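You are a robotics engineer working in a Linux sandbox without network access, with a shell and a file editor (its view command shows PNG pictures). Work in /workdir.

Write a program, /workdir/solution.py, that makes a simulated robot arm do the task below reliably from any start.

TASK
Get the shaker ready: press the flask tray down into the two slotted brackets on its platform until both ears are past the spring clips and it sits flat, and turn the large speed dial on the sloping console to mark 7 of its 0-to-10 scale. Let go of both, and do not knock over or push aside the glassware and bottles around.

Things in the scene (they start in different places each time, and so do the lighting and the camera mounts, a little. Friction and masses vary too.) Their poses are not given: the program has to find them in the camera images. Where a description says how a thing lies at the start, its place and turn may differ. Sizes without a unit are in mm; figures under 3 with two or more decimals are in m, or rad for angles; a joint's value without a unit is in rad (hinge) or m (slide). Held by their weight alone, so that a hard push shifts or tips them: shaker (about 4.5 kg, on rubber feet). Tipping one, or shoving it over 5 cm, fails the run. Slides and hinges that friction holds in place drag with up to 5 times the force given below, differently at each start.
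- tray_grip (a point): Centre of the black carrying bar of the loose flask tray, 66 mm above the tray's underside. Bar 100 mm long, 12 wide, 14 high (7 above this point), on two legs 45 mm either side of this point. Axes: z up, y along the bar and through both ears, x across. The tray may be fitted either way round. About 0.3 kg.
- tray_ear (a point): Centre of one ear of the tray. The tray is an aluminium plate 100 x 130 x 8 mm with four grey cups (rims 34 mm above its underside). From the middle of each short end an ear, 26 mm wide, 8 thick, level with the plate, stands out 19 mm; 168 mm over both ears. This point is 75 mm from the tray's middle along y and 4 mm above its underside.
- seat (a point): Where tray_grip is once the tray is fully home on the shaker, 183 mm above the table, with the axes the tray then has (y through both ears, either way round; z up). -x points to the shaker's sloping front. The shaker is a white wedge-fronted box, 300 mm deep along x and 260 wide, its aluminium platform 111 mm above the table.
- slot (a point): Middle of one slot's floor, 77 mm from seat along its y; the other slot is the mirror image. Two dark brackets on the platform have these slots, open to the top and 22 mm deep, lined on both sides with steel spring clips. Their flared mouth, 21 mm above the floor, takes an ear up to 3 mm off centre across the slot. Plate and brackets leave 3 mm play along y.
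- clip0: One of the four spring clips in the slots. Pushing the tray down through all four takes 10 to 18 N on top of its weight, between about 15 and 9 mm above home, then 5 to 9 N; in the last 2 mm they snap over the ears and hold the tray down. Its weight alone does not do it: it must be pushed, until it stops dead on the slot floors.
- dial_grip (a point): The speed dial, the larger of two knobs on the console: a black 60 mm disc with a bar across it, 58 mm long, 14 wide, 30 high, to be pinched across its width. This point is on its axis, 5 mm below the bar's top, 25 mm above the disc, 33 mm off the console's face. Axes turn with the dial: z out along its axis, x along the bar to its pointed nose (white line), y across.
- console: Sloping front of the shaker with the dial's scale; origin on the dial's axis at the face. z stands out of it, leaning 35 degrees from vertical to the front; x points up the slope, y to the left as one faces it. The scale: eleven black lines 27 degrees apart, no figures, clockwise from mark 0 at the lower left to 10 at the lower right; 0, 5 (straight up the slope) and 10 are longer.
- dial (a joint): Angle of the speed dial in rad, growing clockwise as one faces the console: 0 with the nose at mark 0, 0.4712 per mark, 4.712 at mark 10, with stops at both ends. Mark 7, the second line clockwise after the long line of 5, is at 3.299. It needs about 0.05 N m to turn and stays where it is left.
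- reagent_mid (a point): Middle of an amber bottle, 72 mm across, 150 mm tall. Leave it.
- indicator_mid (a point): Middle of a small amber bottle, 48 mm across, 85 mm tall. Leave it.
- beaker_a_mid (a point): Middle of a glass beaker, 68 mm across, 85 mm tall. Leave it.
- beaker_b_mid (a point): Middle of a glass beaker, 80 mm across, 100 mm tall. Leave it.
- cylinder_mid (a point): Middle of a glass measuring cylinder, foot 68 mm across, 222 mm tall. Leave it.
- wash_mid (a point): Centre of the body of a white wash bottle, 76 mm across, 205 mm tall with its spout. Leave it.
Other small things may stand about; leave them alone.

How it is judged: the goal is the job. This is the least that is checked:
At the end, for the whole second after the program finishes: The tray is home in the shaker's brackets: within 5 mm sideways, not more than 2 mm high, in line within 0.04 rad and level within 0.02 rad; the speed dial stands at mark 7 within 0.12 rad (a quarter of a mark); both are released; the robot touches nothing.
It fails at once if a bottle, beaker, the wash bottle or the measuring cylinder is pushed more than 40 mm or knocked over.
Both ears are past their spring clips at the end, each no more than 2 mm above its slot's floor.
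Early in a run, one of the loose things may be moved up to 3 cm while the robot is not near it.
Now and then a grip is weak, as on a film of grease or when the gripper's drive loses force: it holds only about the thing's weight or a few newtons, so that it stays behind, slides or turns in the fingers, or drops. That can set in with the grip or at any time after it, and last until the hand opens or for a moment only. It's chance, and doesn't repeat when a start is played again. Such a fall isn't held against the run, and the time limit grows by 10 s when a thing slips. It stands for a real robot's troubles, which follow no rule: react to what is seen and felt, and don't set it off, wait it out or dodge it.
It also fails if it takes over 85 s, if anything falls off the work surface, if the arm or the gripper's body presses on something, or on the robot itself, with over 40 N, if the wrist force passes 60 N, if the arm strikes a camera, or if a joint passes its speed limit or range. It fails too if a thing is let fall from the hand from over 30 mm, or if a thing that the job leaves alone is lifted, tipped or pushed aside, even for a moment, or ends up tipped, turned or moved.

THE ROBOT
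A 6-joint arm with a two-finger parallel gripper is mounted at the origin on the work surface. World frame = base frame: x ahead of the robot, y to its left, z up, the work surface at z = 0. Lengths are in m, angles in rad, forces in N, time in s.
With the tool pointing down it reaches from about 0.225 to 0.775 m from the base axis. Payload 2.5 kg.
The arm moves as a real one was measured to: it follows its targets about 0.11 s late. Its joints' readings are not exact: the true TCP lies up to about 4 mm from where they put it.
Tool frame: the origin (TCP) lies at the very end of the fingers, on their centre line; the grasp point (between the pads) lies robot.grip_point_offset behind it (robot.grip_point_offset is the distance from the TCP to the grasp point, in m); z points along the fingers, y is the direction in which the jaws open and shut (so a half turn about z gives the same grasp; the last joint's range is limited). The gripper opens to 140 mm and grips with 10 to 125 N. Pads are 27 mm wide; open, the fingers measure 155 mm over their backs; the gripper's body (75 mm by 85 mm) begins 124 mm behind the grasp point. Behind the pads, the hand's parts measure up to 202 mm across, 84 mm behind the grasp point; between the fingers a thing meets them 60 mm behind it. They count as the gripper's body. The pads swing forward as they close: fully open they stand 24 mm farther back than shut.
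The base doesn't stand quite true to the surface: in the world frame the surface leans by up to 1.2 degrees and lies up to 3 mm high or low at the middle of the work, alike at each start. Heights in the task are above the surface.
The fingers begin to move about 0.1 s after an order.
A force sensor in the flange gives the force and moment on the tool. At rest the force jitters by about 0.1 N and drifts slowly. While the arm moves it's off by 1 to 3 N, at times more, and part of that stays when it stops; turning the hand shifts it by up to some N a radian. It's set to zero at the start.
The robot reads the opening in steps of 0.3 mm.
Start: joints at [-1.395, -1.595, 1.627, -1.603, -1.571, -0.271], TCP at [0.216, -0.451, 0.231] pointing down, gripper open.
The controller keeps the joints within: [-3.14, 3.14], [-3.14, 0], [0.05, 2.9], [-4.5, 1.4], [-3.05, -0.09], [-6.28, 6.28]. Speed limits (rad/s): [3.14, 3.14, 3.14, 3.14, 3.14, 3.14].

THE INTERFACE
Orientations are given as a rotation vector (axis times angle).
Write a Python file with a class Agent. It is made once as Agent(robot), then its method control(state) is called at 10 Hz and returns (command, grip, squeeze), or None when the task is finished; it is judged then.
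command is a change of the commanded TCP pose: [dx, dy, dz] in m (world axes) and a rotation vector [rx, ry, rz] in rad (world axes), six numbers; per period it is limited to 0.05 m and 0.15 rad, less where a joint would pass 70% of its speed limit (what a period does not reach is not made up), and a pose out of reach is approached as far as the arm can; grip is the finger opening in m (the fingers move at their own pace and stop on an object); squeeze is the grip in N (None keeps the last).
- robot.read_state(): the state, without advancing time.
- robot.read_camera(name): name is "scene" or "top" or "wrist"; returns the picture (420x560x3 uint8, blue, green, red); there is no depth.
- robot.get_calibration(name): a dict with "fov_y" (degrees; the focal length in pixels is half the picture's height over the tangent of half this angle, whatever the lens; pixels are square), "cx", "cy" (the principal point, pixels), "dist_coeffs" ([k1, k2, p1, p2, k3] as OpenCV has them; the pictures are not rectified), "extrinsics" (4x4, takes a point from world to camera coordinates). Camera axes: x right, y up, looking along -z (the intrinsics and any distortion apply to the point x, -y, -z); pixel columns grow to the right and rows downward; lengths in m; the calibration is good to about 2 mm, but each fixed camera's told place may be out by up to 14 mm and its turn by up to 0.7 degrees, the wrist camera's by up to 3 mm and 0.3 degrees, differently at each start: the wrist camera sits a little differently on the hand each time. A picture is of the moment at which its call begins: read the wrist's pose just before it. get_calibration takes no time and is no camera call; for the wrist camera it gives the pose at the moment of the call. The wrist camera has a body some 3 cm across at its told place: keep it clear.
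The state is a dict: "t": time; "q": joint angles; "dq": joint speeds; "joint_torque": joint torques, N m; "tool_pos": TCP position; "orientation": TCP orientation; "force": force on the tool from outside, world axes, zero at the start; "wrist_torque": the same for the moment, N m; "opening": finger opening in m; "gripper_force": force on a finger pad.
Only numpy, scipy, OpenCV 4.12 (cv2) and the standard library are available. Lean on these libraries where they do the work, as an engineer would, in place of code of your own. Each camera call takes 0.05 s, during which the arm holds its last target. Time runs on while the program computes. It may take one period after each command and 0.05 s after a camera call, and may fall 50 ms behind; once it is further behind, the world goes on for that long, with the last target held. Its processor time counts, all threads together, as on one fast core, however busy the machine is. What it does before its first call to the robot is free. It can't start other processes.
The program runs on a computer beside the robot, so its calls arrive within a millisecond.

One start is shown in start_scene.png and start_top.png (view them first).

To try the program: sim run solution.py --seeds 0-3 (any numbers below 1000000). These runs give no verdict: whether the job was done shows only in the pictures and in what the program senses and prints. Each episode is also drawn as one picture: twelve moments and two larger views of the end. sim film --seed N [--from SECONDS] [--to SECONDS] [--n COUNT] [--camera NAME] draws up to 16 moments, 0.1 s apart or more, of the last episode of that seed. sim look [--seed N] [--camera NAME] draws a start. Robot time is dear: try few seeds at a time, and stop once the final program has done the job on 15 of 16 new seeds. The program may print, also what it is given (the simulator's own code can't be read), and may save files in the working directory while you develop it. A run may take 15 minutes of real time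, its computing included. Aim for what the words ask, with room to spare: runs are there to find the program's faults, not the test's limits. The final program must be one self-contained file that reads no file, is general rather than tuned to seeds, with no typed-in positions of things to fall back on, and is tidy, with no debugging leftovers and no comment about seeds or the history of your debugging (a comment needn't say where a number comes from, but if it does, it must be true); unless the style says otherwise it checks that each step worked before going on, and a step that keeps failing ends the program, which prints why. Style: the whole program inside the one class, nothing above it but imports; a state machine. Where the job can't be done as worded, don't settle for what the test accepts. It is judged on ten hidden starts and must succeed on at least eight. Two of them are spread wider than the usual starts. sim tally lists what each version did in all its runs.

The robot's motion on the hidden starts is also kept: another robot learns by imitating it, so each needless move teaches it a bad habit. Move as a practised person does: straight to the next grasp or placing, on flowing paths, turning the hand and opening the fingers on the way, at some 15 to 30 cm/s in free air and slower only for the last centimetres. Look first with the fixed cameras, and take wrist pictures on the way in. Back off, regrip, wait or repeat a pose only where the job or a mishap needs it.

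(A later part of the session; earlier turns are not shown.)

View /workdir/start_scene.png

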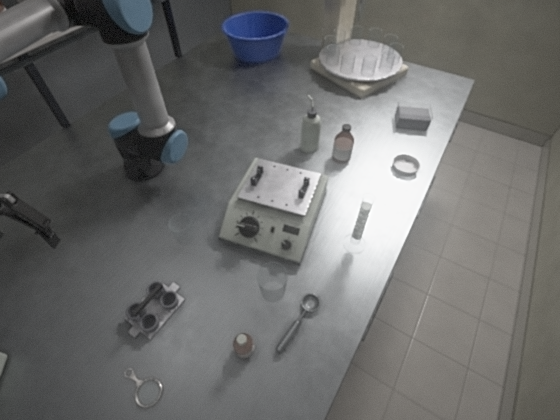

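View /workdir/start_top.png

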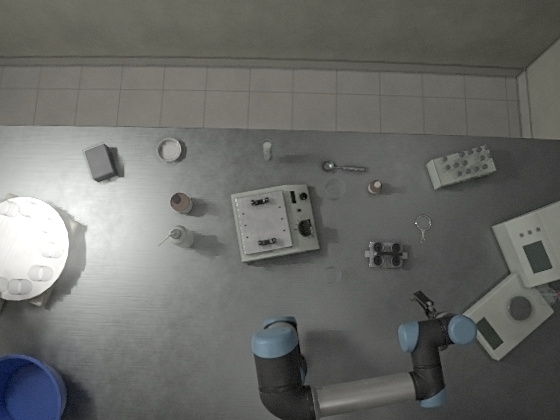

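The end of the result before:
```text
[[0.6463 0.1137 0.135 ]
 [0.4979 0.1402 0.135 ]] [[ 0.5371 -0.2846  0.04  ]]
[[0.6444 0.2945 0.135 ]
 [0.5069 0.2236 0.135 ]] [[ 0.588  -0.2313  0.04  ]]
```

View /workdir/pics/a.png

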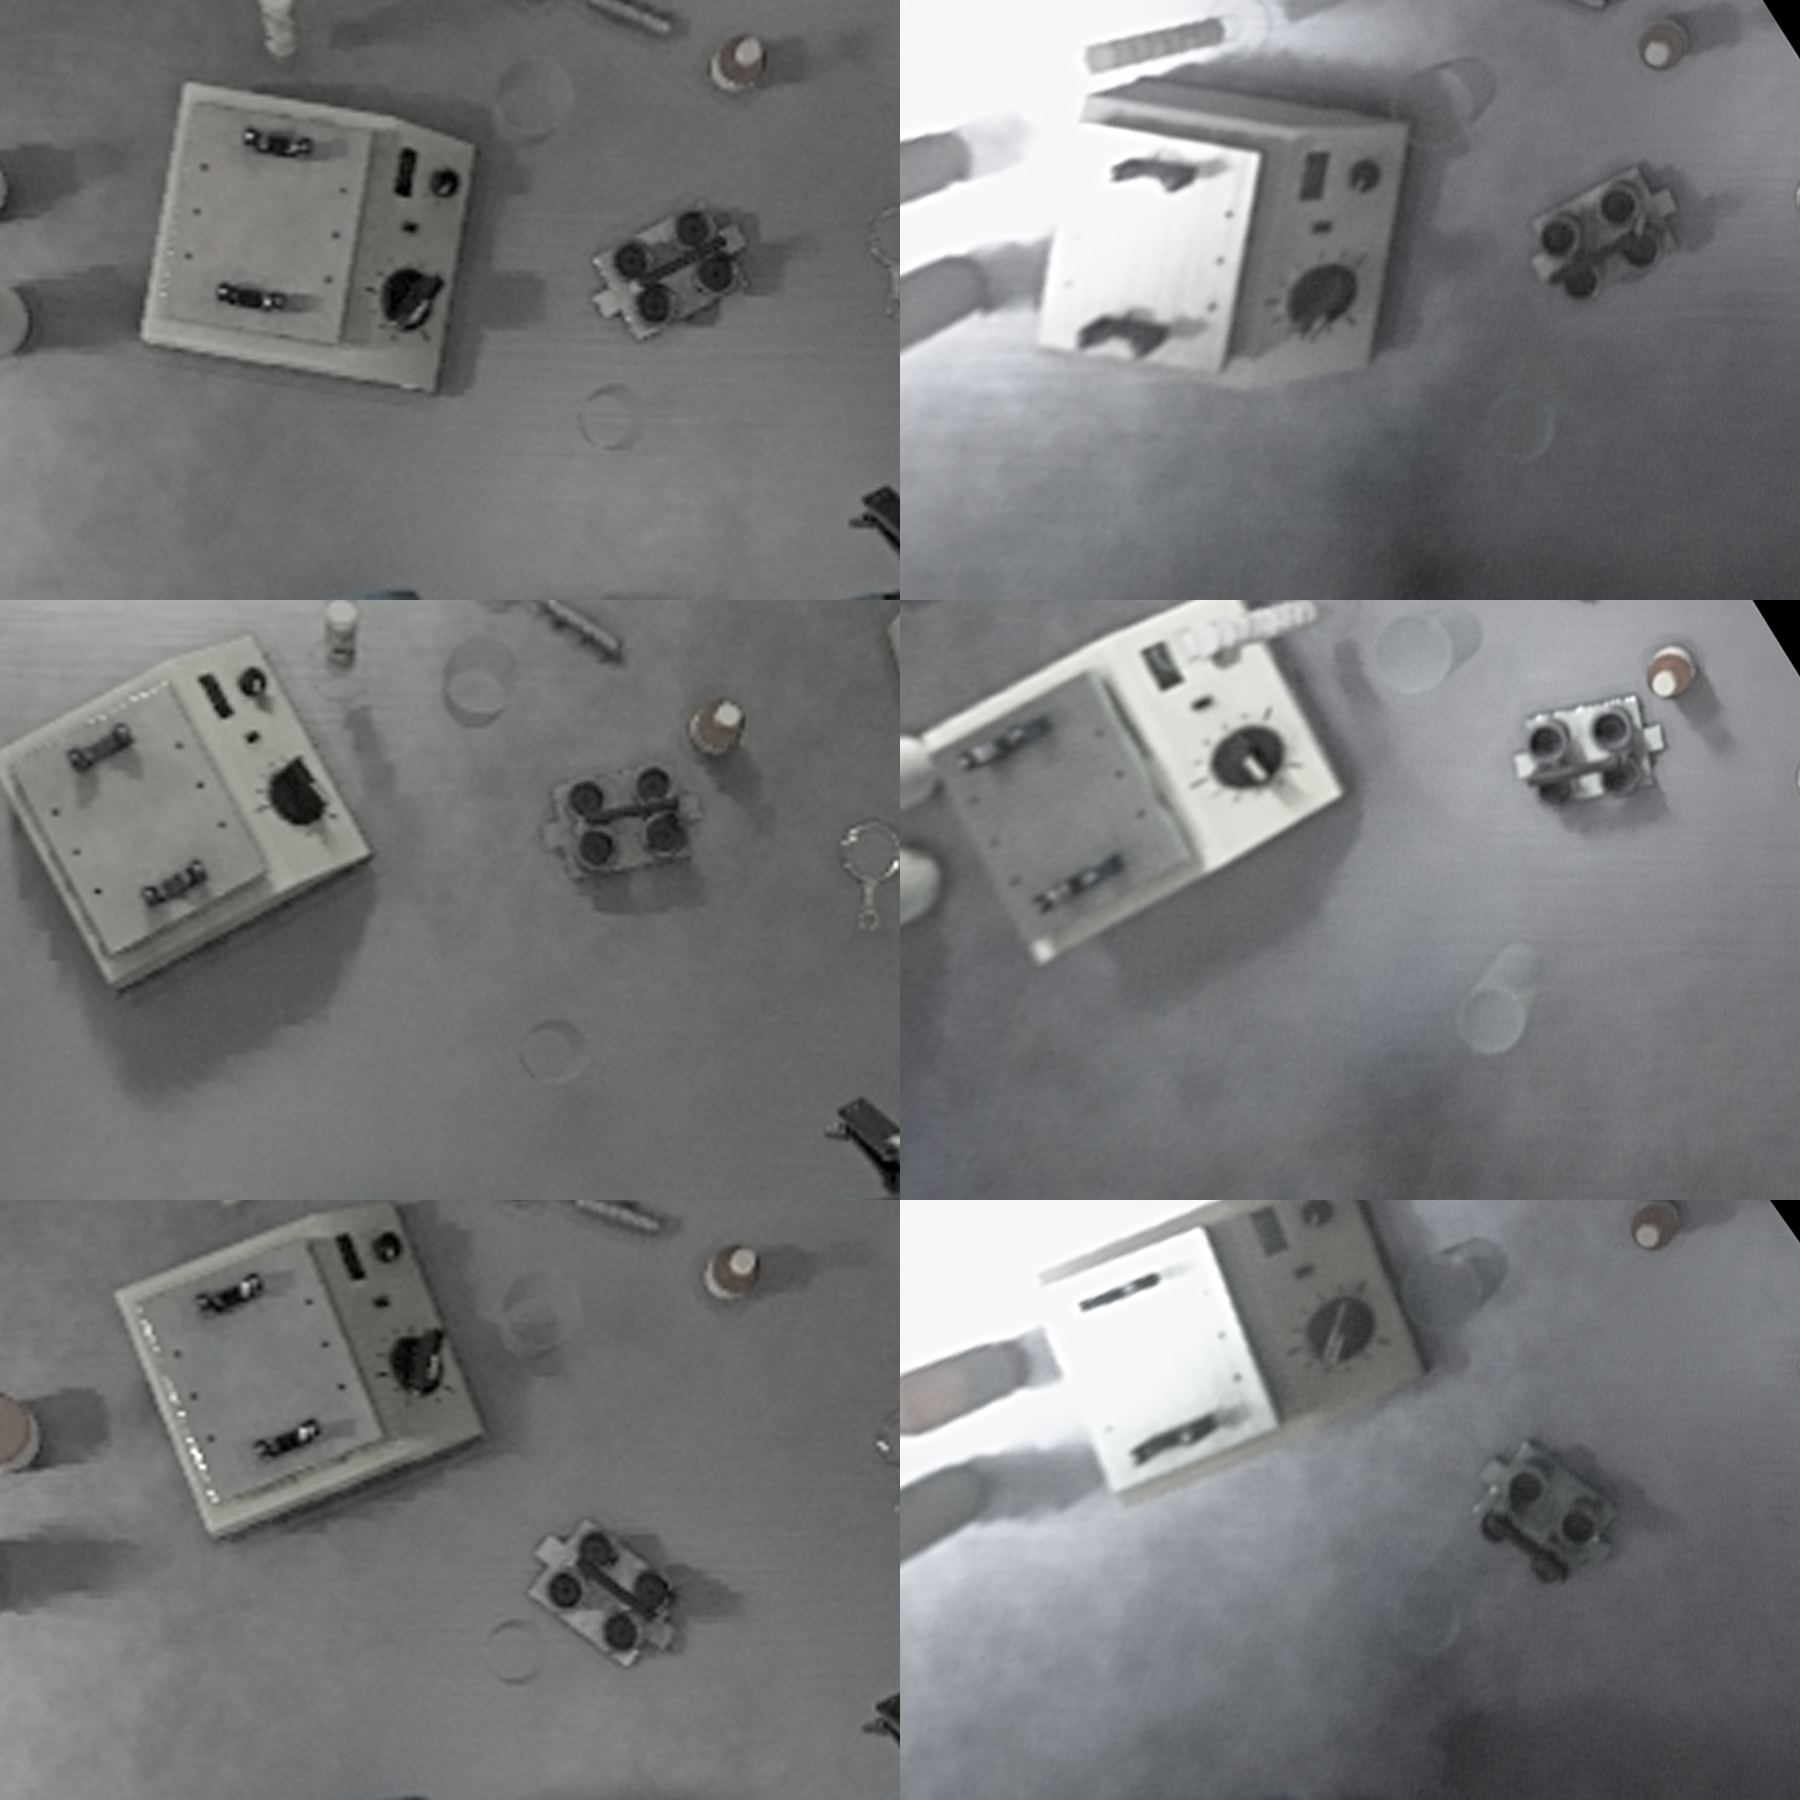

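```bash
cd /workdir; cat > dev/survey.py <<'E'
import pickle, numpy as np
from scipy.spatial.transform import Rotation as R
def down(a): return R.from_euler('z',a,degrees=True)*R.from_euler('x',np.pi)
class Agent:
    def __init__(s, robot):
        s.r=robot; s.out=[]
        st=robot.read_state(); s.p=np.array(st['tool_pos']); s.R=R.from_rotvec(st['orientation'])
        S=R.from_euler('z',79.9,degrees=True); seat=np.array([.572,.127,0])
        W=[([.537,-.285,.23],down(-60)),([.537,-.285,.15],down(-60)),([.50,-.27,.2],down(-10)),([.52,-.2,.3],down(-10)),
           ([.55,0,.31],down(-10)),([.572,.127,.31],down(-10)),([.572,.127,.2],down(-10)),([.52,.10,.2],down(-10)),([.56,.10,.25],down(-100))]
        C=S*R.from_euler('y',-35,degrees=True); dial=seat+S.apply([-.145,.05,.065])
        for h,a in((.2,180),(.12,180),(.12,-90),(.12,-30),(.08,-90)):
            W.append((dial+C.apply([0,0,h]),C*down(a)))
        s.W=W; s.k=0
    def control(s, st):
        if not s.W:
            pickle.dump(s.out,open('data/survey0.pkl','wb')); return None
        p,Q=s.W[0]; d=np.array(p)-s.p; w=(Q*s.R.inv()).as_rotvec()
        k=max(1,np.linalg.norm(d)/.02,np.linalg.norm(w)/.1); d/=k; w/=k
        s.p+=d; s.R=R.from_rotvec(w)*s.R
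        if k==1:
            s.k+=1
            if s.k>6:
                st=s.r.read_state(); c=s.r.get_calibration('wrist'); im=s.r.read_camera('wrist')
                s.out.append((im,c,st)); s.W.pop(0); s.k=0
                print(np.round(st['tool_pos']-s.p,4),np.round(st['q'],2),np.round(st['force'],1))
        return np.r_[d,w],.06,None
E
sim run dev/survey.py --seeds 0; cat > dev/m.py <<'E'
from u import *
S=pickle.load(open('data/survey0.pkl','rb'))
cv2.imwrite('pics/a.png',grid([s[0] for s in S],3))
E
python3 dev/m.py
```

View /workdir/pics/a.png

```text
seed 0: ran (24.2 s)
  peaks (forces smoothed over 0.04 s; joint_speed as a share of its limit): {'wrist_N': 3.03, 'joint_speed': 0.33}
  printed:
    [-0.  0. -0.] [-0.71 -1.33  1.34 -1.58 -1.57  0.34] [-0.9  1.  -0.9]
    [ 0. -0.  0.] [-0.71 -1.31  1.52 -1.78 -1.57  0.34] [-0.2 -0.2  0.1]
    [ 0. -0.  0.] [-0.73 -1.42  1.52 -1.67 -1.57 -0.56] [-4.9 -1.4 -0.9]
    [-0.  0. -0.] [-0.61 -1.45  1.29 -1.42 -1.57 -0.44] [-5.  -0.8 -1.1]
    [-0.  0.  0.] [-0.25 -1.46  1.28 -1.4  -1.57 -0.07] [-4.3 -1.4 -0.3]
    [0. 0. 0.] [-0.01 -1.37  1.18 -1.38 -1.57  0.16] [-4.9 -1.4  0.3]
    [-0.  0. -0.] [-0.01 -1.38  1.47 -1.66 -1.57  0.16] [-5.  -0.6 -0.2]
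    [ 0. -0.  0.] [-0.07 -1.52  1.63 -1.68 -1.57  0.11] [-4.5 -1.1 -0.4]
    [ 0.  0. -0.] [-0.06 -1.43  1.4  -1.54 -1.57  1.68] [ 2.9 -1.7 -0.7]
    [ 0. -0. -0.] [-0.87 -1.47  1.55 -1.24 -1.11  0.78] [ 2.8 -1.6  2.3]
    [-0.  0. -0.] [-0.8  -1.48  1.75 -1.45 -1.09  0.85] [ 2.3 -1.7  2.4]
    [-0. -0. -0.] [-0.8  -1.48  1.75 -1.45 -1.09 -0.72] [-4.3 -2.2  1.8]
    [-0.  0. -0.] [-0.8  -1.48  1.75 -1.45 -1.09 -1.76] [-6.2 -5.7 -1.1]
    [-0.  0.  0.] [-0.76 -1.48  1.84 -1.56 -1.07 -0.68] [-4.6 -1.2  1.7]
seed 0 drawn, picture: /workdir/pics/film_13_0.png
1 run
```

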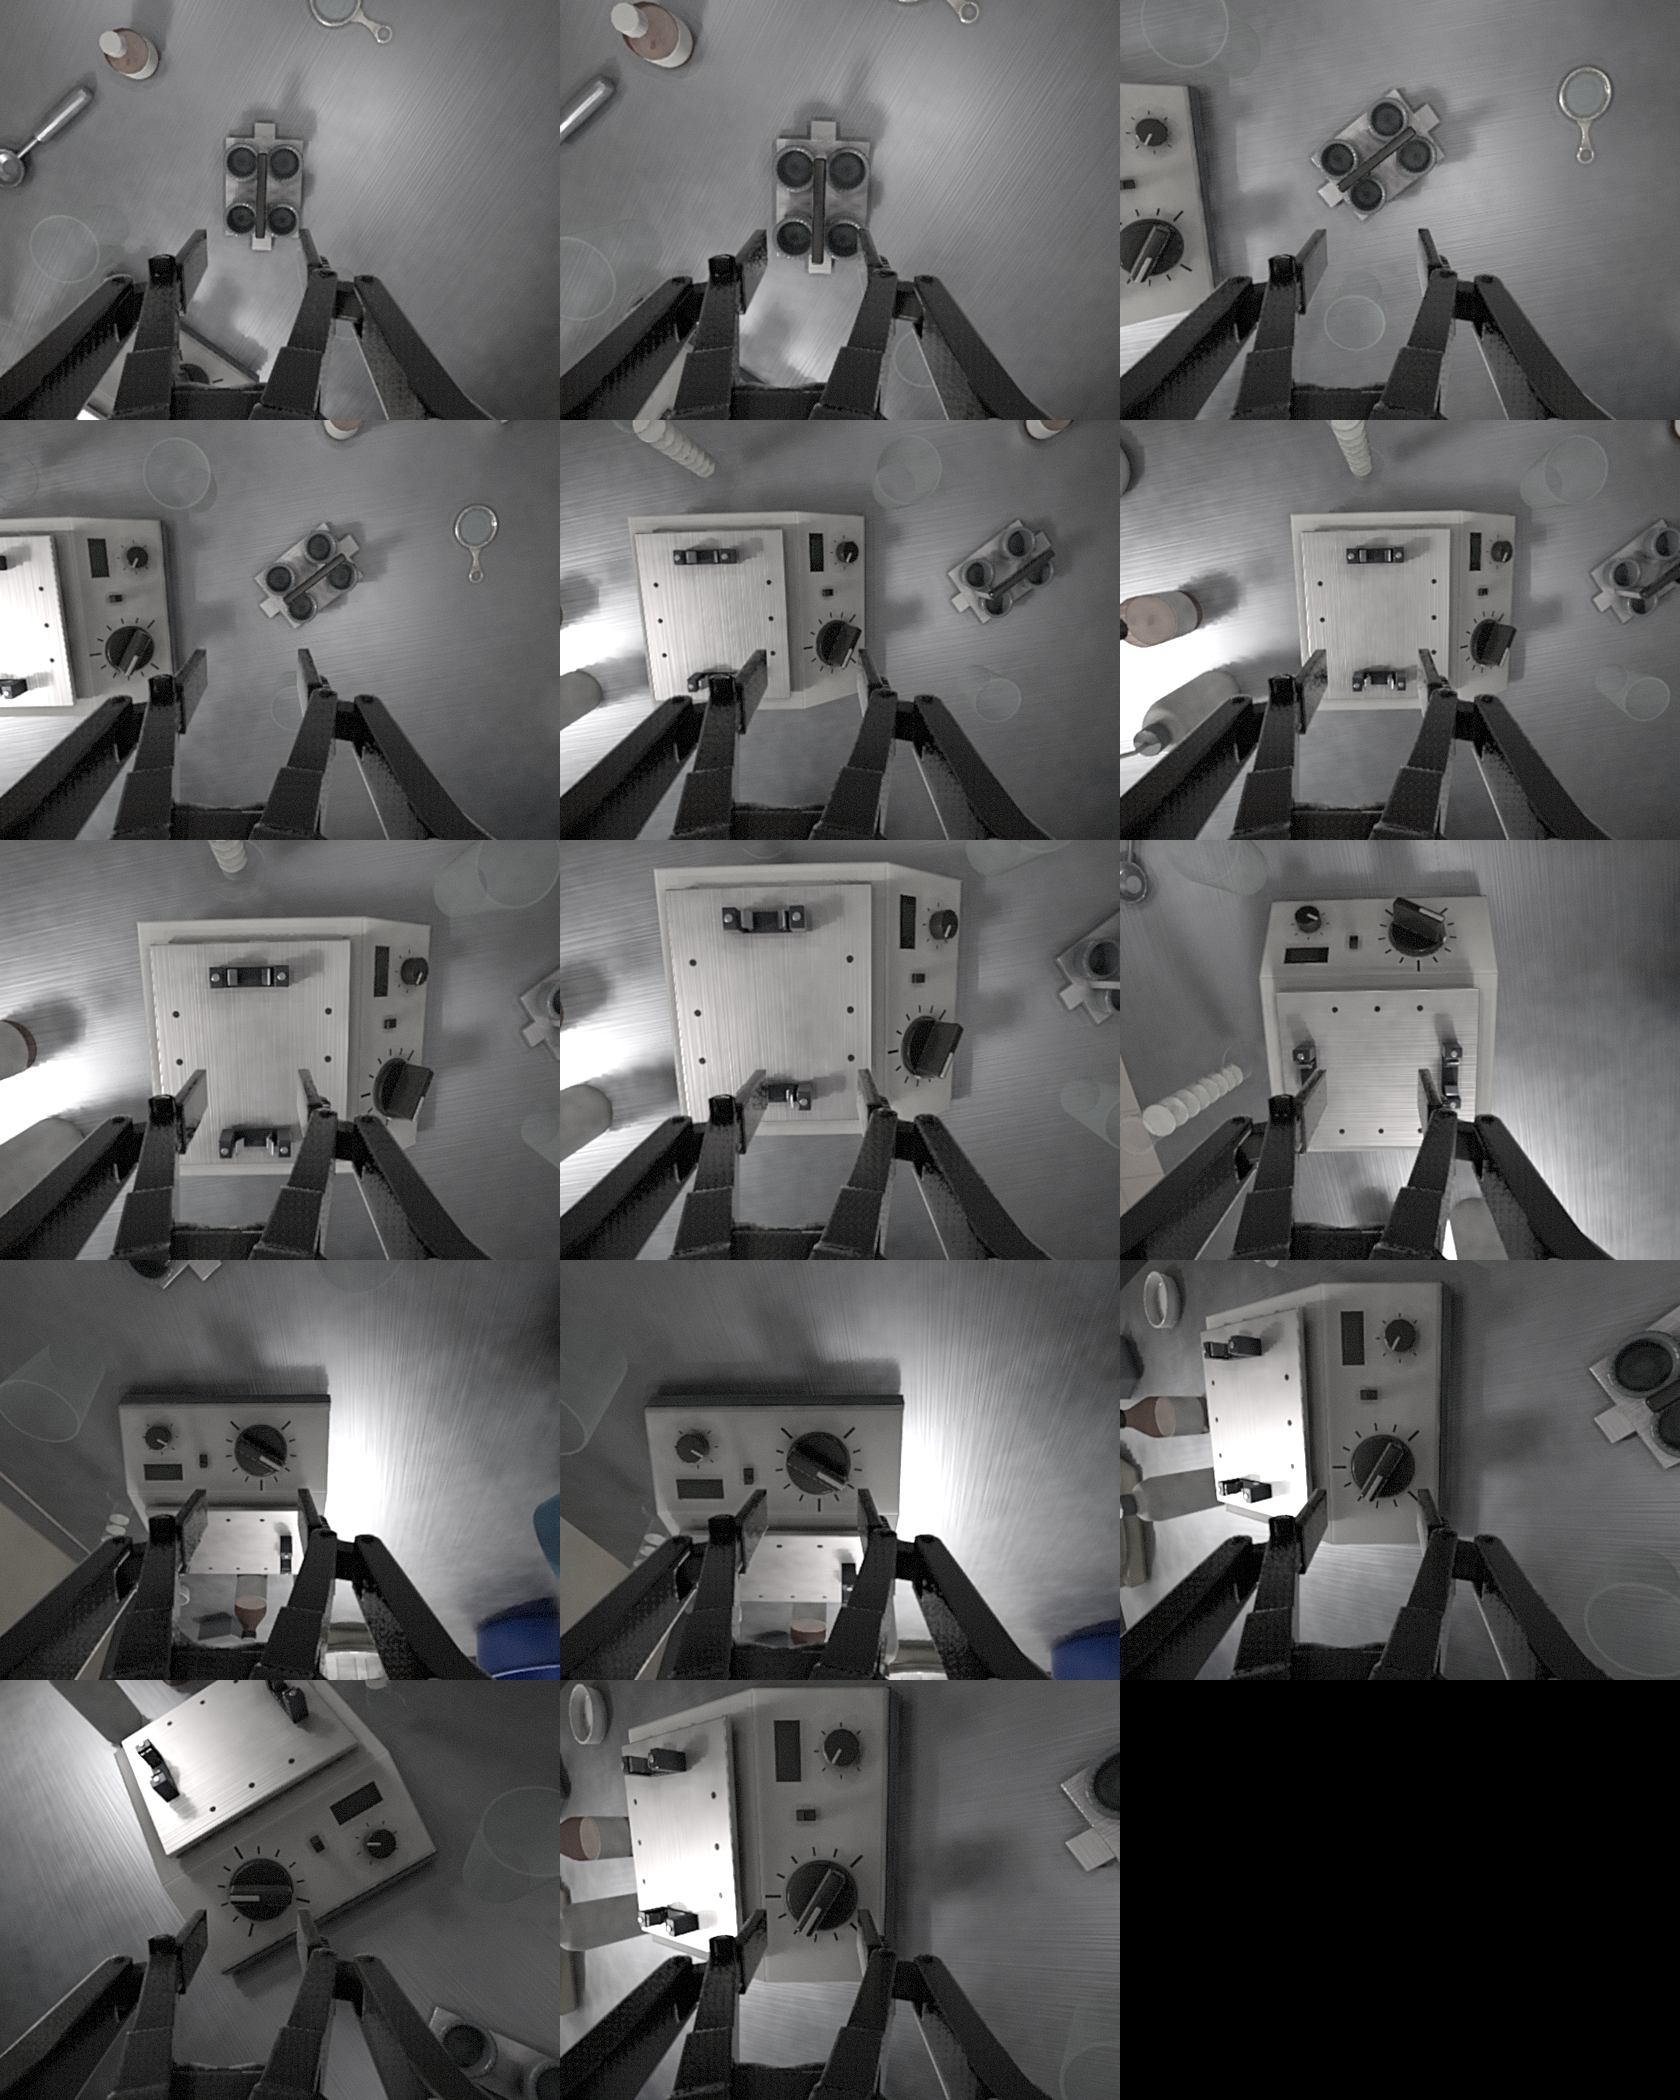

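```bash
cd /workdir; cat > dev/m.py <<'E'
from u import *
from scipy.optimize import least_squares
S=pickle.load(open('data/survey0.pkl','rb'))
def cen(i,uv,r=6):
    g=cv2.cvtColor(S[i][0],6).astype(np.float32);uv=np.array(uv,float)
    for _ in range(4):
        p=cv2.getRectSubPix(g,(2*r+1,2*r+1),tuple(uv));bg=np.median(np.r_[p[0],p[-1],p[:,0],p[:,-1]]);w=np.clip((bg-p)/(bg-p.min())-.3,0,.4)
        y,x=np.mgrid[-r:r+1,-r:r+1];uv+=[(w*x).sum()/w.sum(),(w*y).sum()/w.sum()]
    return uv
def tri(obs):
    r=least_squares(lambda P:np.concatenate([proj(S[i][1],P)-uv for i,uv in obs]),[.5,.1,.1]);return r.x,np.abs(r.fun).max()
def G(x,y,r=6):
    i=y//420*3+x//560;return i,cen(i,(x%560,y%420),r)
F={'ff':[G(769,582),G(1434,581),G(328,1011),G(850,959),G(1334,1009),G(1287,1377),G(291,1761)],
'fm':[G(771,619),G(1434,617),G(328,1059),G(850,1010),G(1377,1009),G(1290,1422),G(251,1785)],
'fn':[G(773,653),G(850,1058),G(1420,1008),G(1292,1466),G(212,1809)],
'bf':[G(656,585),G(1320,583),G(176,1014),G(693,962),G(1342,1131),G(1213,1383)],
'bm':[G(660,621),G(1322,620),G(179,1062),G(698,1013),G(1381,1131),G(1216,1420),G(202,1702)],
'bn':[G(664,655),G(702,1061),G(169,1723)],
'sw':[G(828,593,9),G(1483,592,9),G(390,1023,10),G(918,978,10),G(1353,942,10),G(203,1461,10),G(748,1476,12),G(1369,1394,12),G(317,1843,12),G(806,1815,14)]}
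P={}
for k,o in F.items(): P[k],e=tri(o);print(k,P[k],e)
H=np.array([P[k] for k in('ff','fm','fn','bf','bm','bn')]);c=H.mean(0)
x=H[3:].mean(0)-H[:3].mean(0);y=(H[2]+H[5]-H[0]-H[3])/2;print(c,np.linalg.norm(x),np.linalg.norm(y))
x/=np.linalg.norm(x);z=np.cross(x,y);z/=np.linalg.norm(z);T=np.eye(4);T[:3,:3]=np.c_[x,np.cross(z,x),z];T[:3,3]=c;print(T)
sw=T[:3,:3].T@(P['sw']-c);print(sw);np.save('data/T0.npy',T)
L=[ortho(*S[i][:2],T@pose(0,0,z),600,600,.0004) for i,z in((6,0),(6,.028),(7,.028))]
C=np.eye(4);C[:3,:3]=R.from_euler('y',-35,degrees=True).as_matrix();C[:3,3]=sw*[1,0,1]-C[:3,2]*.004;print(C)
L+=[ortho(*S[i][:2],T@C,600,600,.0004) for i in(10,12,13)]
L+=[ortho(*S[i][:2],pose(.537,-.285,z,np.radians(-150)),600,600,.0004) for i,z in((1,.008),(1,.034),(2,.034))]
cv2.imwrite('pics/a.png',grid(L,3))
E
python3 dev/m.py
```

View /workdir/pics/a.png

```text
ff [0.5978 0.0566 0.1079] 2.7750953889892003
fm [0.5533 0.0635 0.1087] 2.7374710671486753
fn [0.5089 0.0708 0.109 ] 2.411980355542653
bf [0.6189 0.1937 0.1112] 1.9276821428015296
bm [0.5747 0.2013 0.11  ] 2.193953165087578
bn [0.5297 0.2093 0.1082] 0.968783343244894
sw [ 0.5685 -0.0111  0.0692] 2.641079069824656
[0.5639 0.1325 0.1092] 0.13941476710784148 0.0902610880487908
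[[ 0.1511 -0.9884 -0.0119  0.5639]
 [ 0.9885  0.1512 -0.0073  0.1325]
 [ 0.0091 -0.0106  0.9999  0.1092]
 [ 0.      0.      0.      1.    ]]
[-0.1416 -0.0258 -0.039 ]
[[ 0.8192 -0.     -0.5736 -0.1394]
 [ 0.      1.     -0.      0.    ]
 [ 0.5736  0.      0.8192 -0.0422]
 [ 0.      0.      0.      1.    ]]
```

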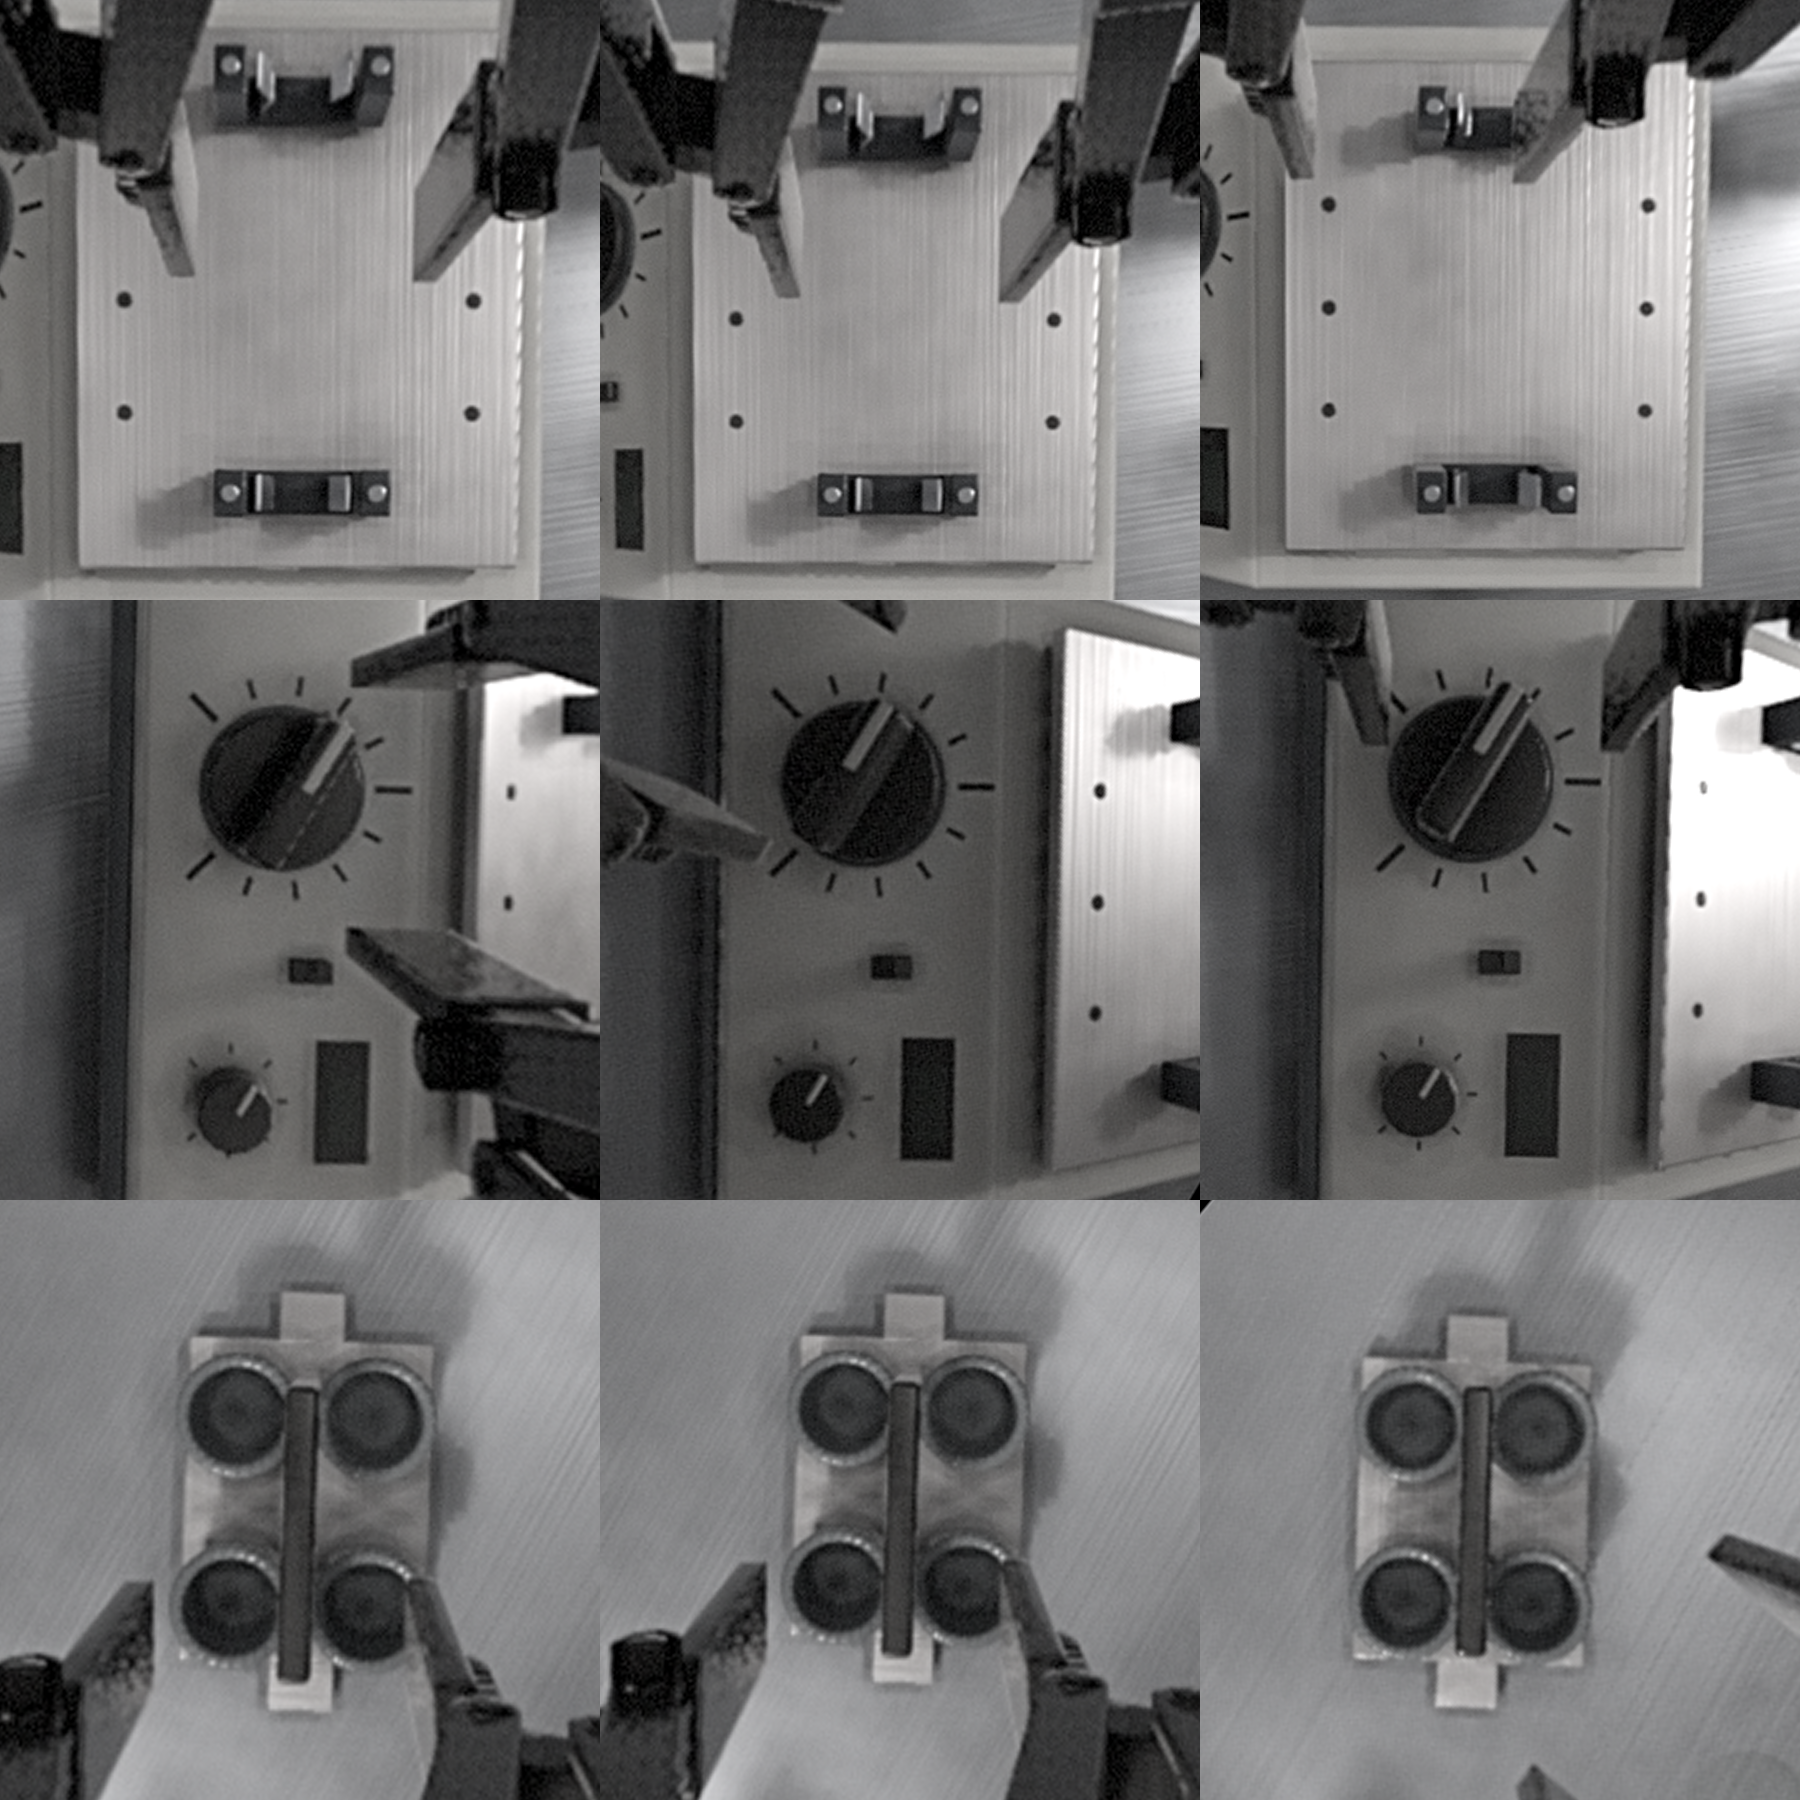

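```bash
cd /workdir; cat > dev/ba.py <<'E'
from u import *
from scipy.optimize import least_squares
S=pickle.load(open('data/survey0.pkl','rb'));T0=np.load('data/T0.npy')
def cen(i,uv,r):
    g=cv2.cvtColor(S[i][0],6).astype(np.float32);uv=np.array(uv,float)
    for _ in range(5):
        p=cv2.getRectSubPix(g,(2*r+1,2*r+1),tuple(uv));bg=np.percentile(p,65);w=np.clip((bg-p)/(bg-p.min()+1e-3)-.3,0,.4)+1e-9
        n,l=cv2.connectedComponents((w>1e-6).astype(np.uint8));y,x=np.mgrid[-r:r+1,-r:r+1]
        if n<2:return None
        k=l.flat[np.argmin(np.where(l>0,x*x+y*y,999))];w=w*(l==k)
        uv+=[(w*x).sum()/w.sum(),(w*y).sum()/w.sum()]
    if w[0].any()or w[-1].any()or w[:,0].any()or w[:,-1].any() or p.min()>.7*bg or bg<45:return None
    return uv
def X(v):
    T=np.eye(4);T[:3,:3]=R.from_rotvec(v[3:]).as_matrix();T[:3,3]=v[:3];return T
C=R.from_euler('y',-35,degrees=True)
def model(m):
    H=[[x,y,0] for x in(-.07,.07) for y in(-.045,0,.045)]
    a=np.radians(135-27*np.arange(11));r=np.where(np.arange(11)%5,m[3],m[4])
    b=np.radians(135-45*np.arange(7))
    Q=np.r_[np.c_[r*np.cos(a),r*np.sin(a),0*a],[[m[5],m[6],0]]]
    return np.r_[H,C.apply(Q)+m[:3]]
m=np.array([-.144,.045,-.0455,.0415,.045,.026,-.125]);I=list(range(3,14))
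he=np.zeros(6);V=np.zeros((14,6));w=np.zeros(6);K=np.zeros(4)
def cam(i,he,K):
    c=dict(S[i][1]);c['extrinsics']=X(he)@c['extrinsics'];c['fov_y']+=K[0]*100;c['cx']+=K[1]*1000;c['cy']+=K[2]*1000;c['dist_coeffs']=c['dist_coeffs']+[K[3],0,0,0,0];return c
def pr(i,m,he,w,v,K):
    T=T0@X(w)@X(v);return proj(cam(i,he,K),model(m)@T[:3,:3].T+T[:3,3])
for it,(pv,pk) in enumerate([(1e5,1e5),(1e5,1e5),(1e5,1e5),(300,1e5),(300,1)]):
    O=[]
    for i in I:
        for j,uv in enumerate(pr(i,m,he,w,V[i],K)):
            if 10<uv[0]<550 and 10<uv[1]<410:
                o=cen(i,uv,40 if j==17 else 11)
                if o is not None and np.linalg.norm(o-uv)<(5 if it==0 else 2):O.append((i,j,*o))
    O=np.array(O)
    def f(p):
        m,he,w,K,V=p[:7],p[7:13],p[13:19],p[19:23],p[23:].reshape(14,6)
        return np.concatenate([(pr(i,m,he,w,V[i],K)[O[O[:,0]==i,1].astype(int)]-O[O[:,0]==i,2:]).ravel() for i in I]+[V.ravel()*pv,K*pk,he*10])
    r=least_squares(f,np.r_[m,he,w,K,V.ravel()],loss='soft_l1',f_scale=.3,x_scale='jac',max_nfev=40);p=r.x
    m,he,w,K,V=p[:7],p[7:13],p[13:19],p[19:23],p[23:].reshape(14,6)
    print(len(O),r.fun[:2*len(O)].std(),'m',m*1e3,'\nhe',he*1e3,'K',K*[100,1e3,1e3,1],'\n',(T0@X(w))[:3,2:].T.ravel())
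print(V*1e3)
L=[]
for i in range(6):
    d=load(i);im,c=d['wrist'];H=X(np.r_[d['state']['tool_pos'],d['state']['orientation']])
    big=cv2.resize(im,None,fx=5,fy=5,interpolation=cv2.INTER_CUBIC)
    for s in(-1,1):
        P=np.array([[.0135,s*.07,-.06],[.0135,s*.07,-.024],[-.0135,s*.07,-.024],[-.0135,s*.07,-.06]])
        cv2.polylines(big,[np.int32((proj(c,P@H[:3,:3].T+H[:3,3])+.5)*5)],False,(0,255,0))
    L+=[big[1120:1620,300:750],big[1120:1620,1700:2150]]
cv2.imwrite('pics/a.png',cv2.convertScaleAbs(grid(L,4),alpha=1.6))
E
python3 dev/ba.py
```

View /workdir/pics/a.png

```text
106 0.6825247175706757 m [-150.1243   44.9136  -49.465    40.9098   44.2114   26.9534 -125.0528] 
he [ 2.2936 -0.9239 -2.1704 -4.0427  5.3679  4.8586] K [-0.  0.  0.  0.] 
 [ 0.0202 -0.0042  0.9998  0.5666  0.132   0.1106]
165 0.20965502448955203 m [-150.0467   45.0551  -49.7467   40.8768   44.2363   27.0288 -125.3249] 
he [ 2.5014 -1.2613 -1.5568 -3.7711  5.7702  5.9621] K [-0.  0.  0.  0.] 
 [ 0.0207 -0.003   0.9998  0.5668  0.1319  0.1102]
165 0.20952369241559543 m [-150.0467   45.0546  -49.7462   40.8773   44.2364   27.0288 -125.3262] 
he [ 2.5011 -1.2606 -1.5568 -3.7733  5.7692  5.9641] K [-0.  0.  0.  0.] 
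 [ 0.0207 -0.003   0.9998  0.5668  0.1319  0.1102]
165 0.15132310160006843 m [-150.261    45.1123  -49.5514   40.9184   44.2686   27.0281 -125.4482] 
he [ 1.4886 -2.1576 -1.8362 -1.7175  3.4485  6.6878] K [-0. -0.  0.  0.] 
 [ 0.0206 -0.0055  0.9998  0.5669  0.1318  0.1101]
165 0.16335955761277593 m [-150.1003   45.0589  -49.6762   40.8908   44.2599   26.9972 -125.2727] 
he [ 1.8525 -1.6919 -3.4057  0.1603 -0.1795  6.007 ] K [-0.2344 -1.5923  1.102   0.0059] 
 [ 0.021  -0.0034  0.9998  0.5668  0.1318  0.1098]
[[ 0.     -0.      0.     -0.     -0.     -0.    ]
 [-0.      0.      0.     -0.      0.      0.    ]
 [-0.     -0.      0.     -0.      0.      0.    ]
 [ 0.3754  0.2271  0.1414 -0.0654  0.0154  0.0741]
 [ 0.0724  0.1884 -0.3639 -0.0042  0.059   0.0383]
 [-0.0267  0.1324 -0.7109 -0.0324 -0.0495  0.1924]
 [ 0.1279  0.0115 -0.4157  0.053  -0.0328 -0.1851]
 [ 0.0686 -0.059  -0.2084 -0.0415  0.13    0.1928]
 [ 0.0111  0.3701 -0.6307 -0.0484  0.058   0.1516]
 [ 0.1498  0.1385  0.3115 -0.1345 -0.1495  0.1602]
 [ 0.1352 -0.1033  0.1075  0.156  -0.2469 -0.356 ]
 [-0.4513 -0.3009  0.7116 -0.0561  0.0397 -0.0384]
 [ 0.057  -0.2525  0.3414  0.0513 -0.1349  0.0118]
 [-0.6267 -0.3602  0.7412  0.1236  0.3178 -0.2633]]
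```

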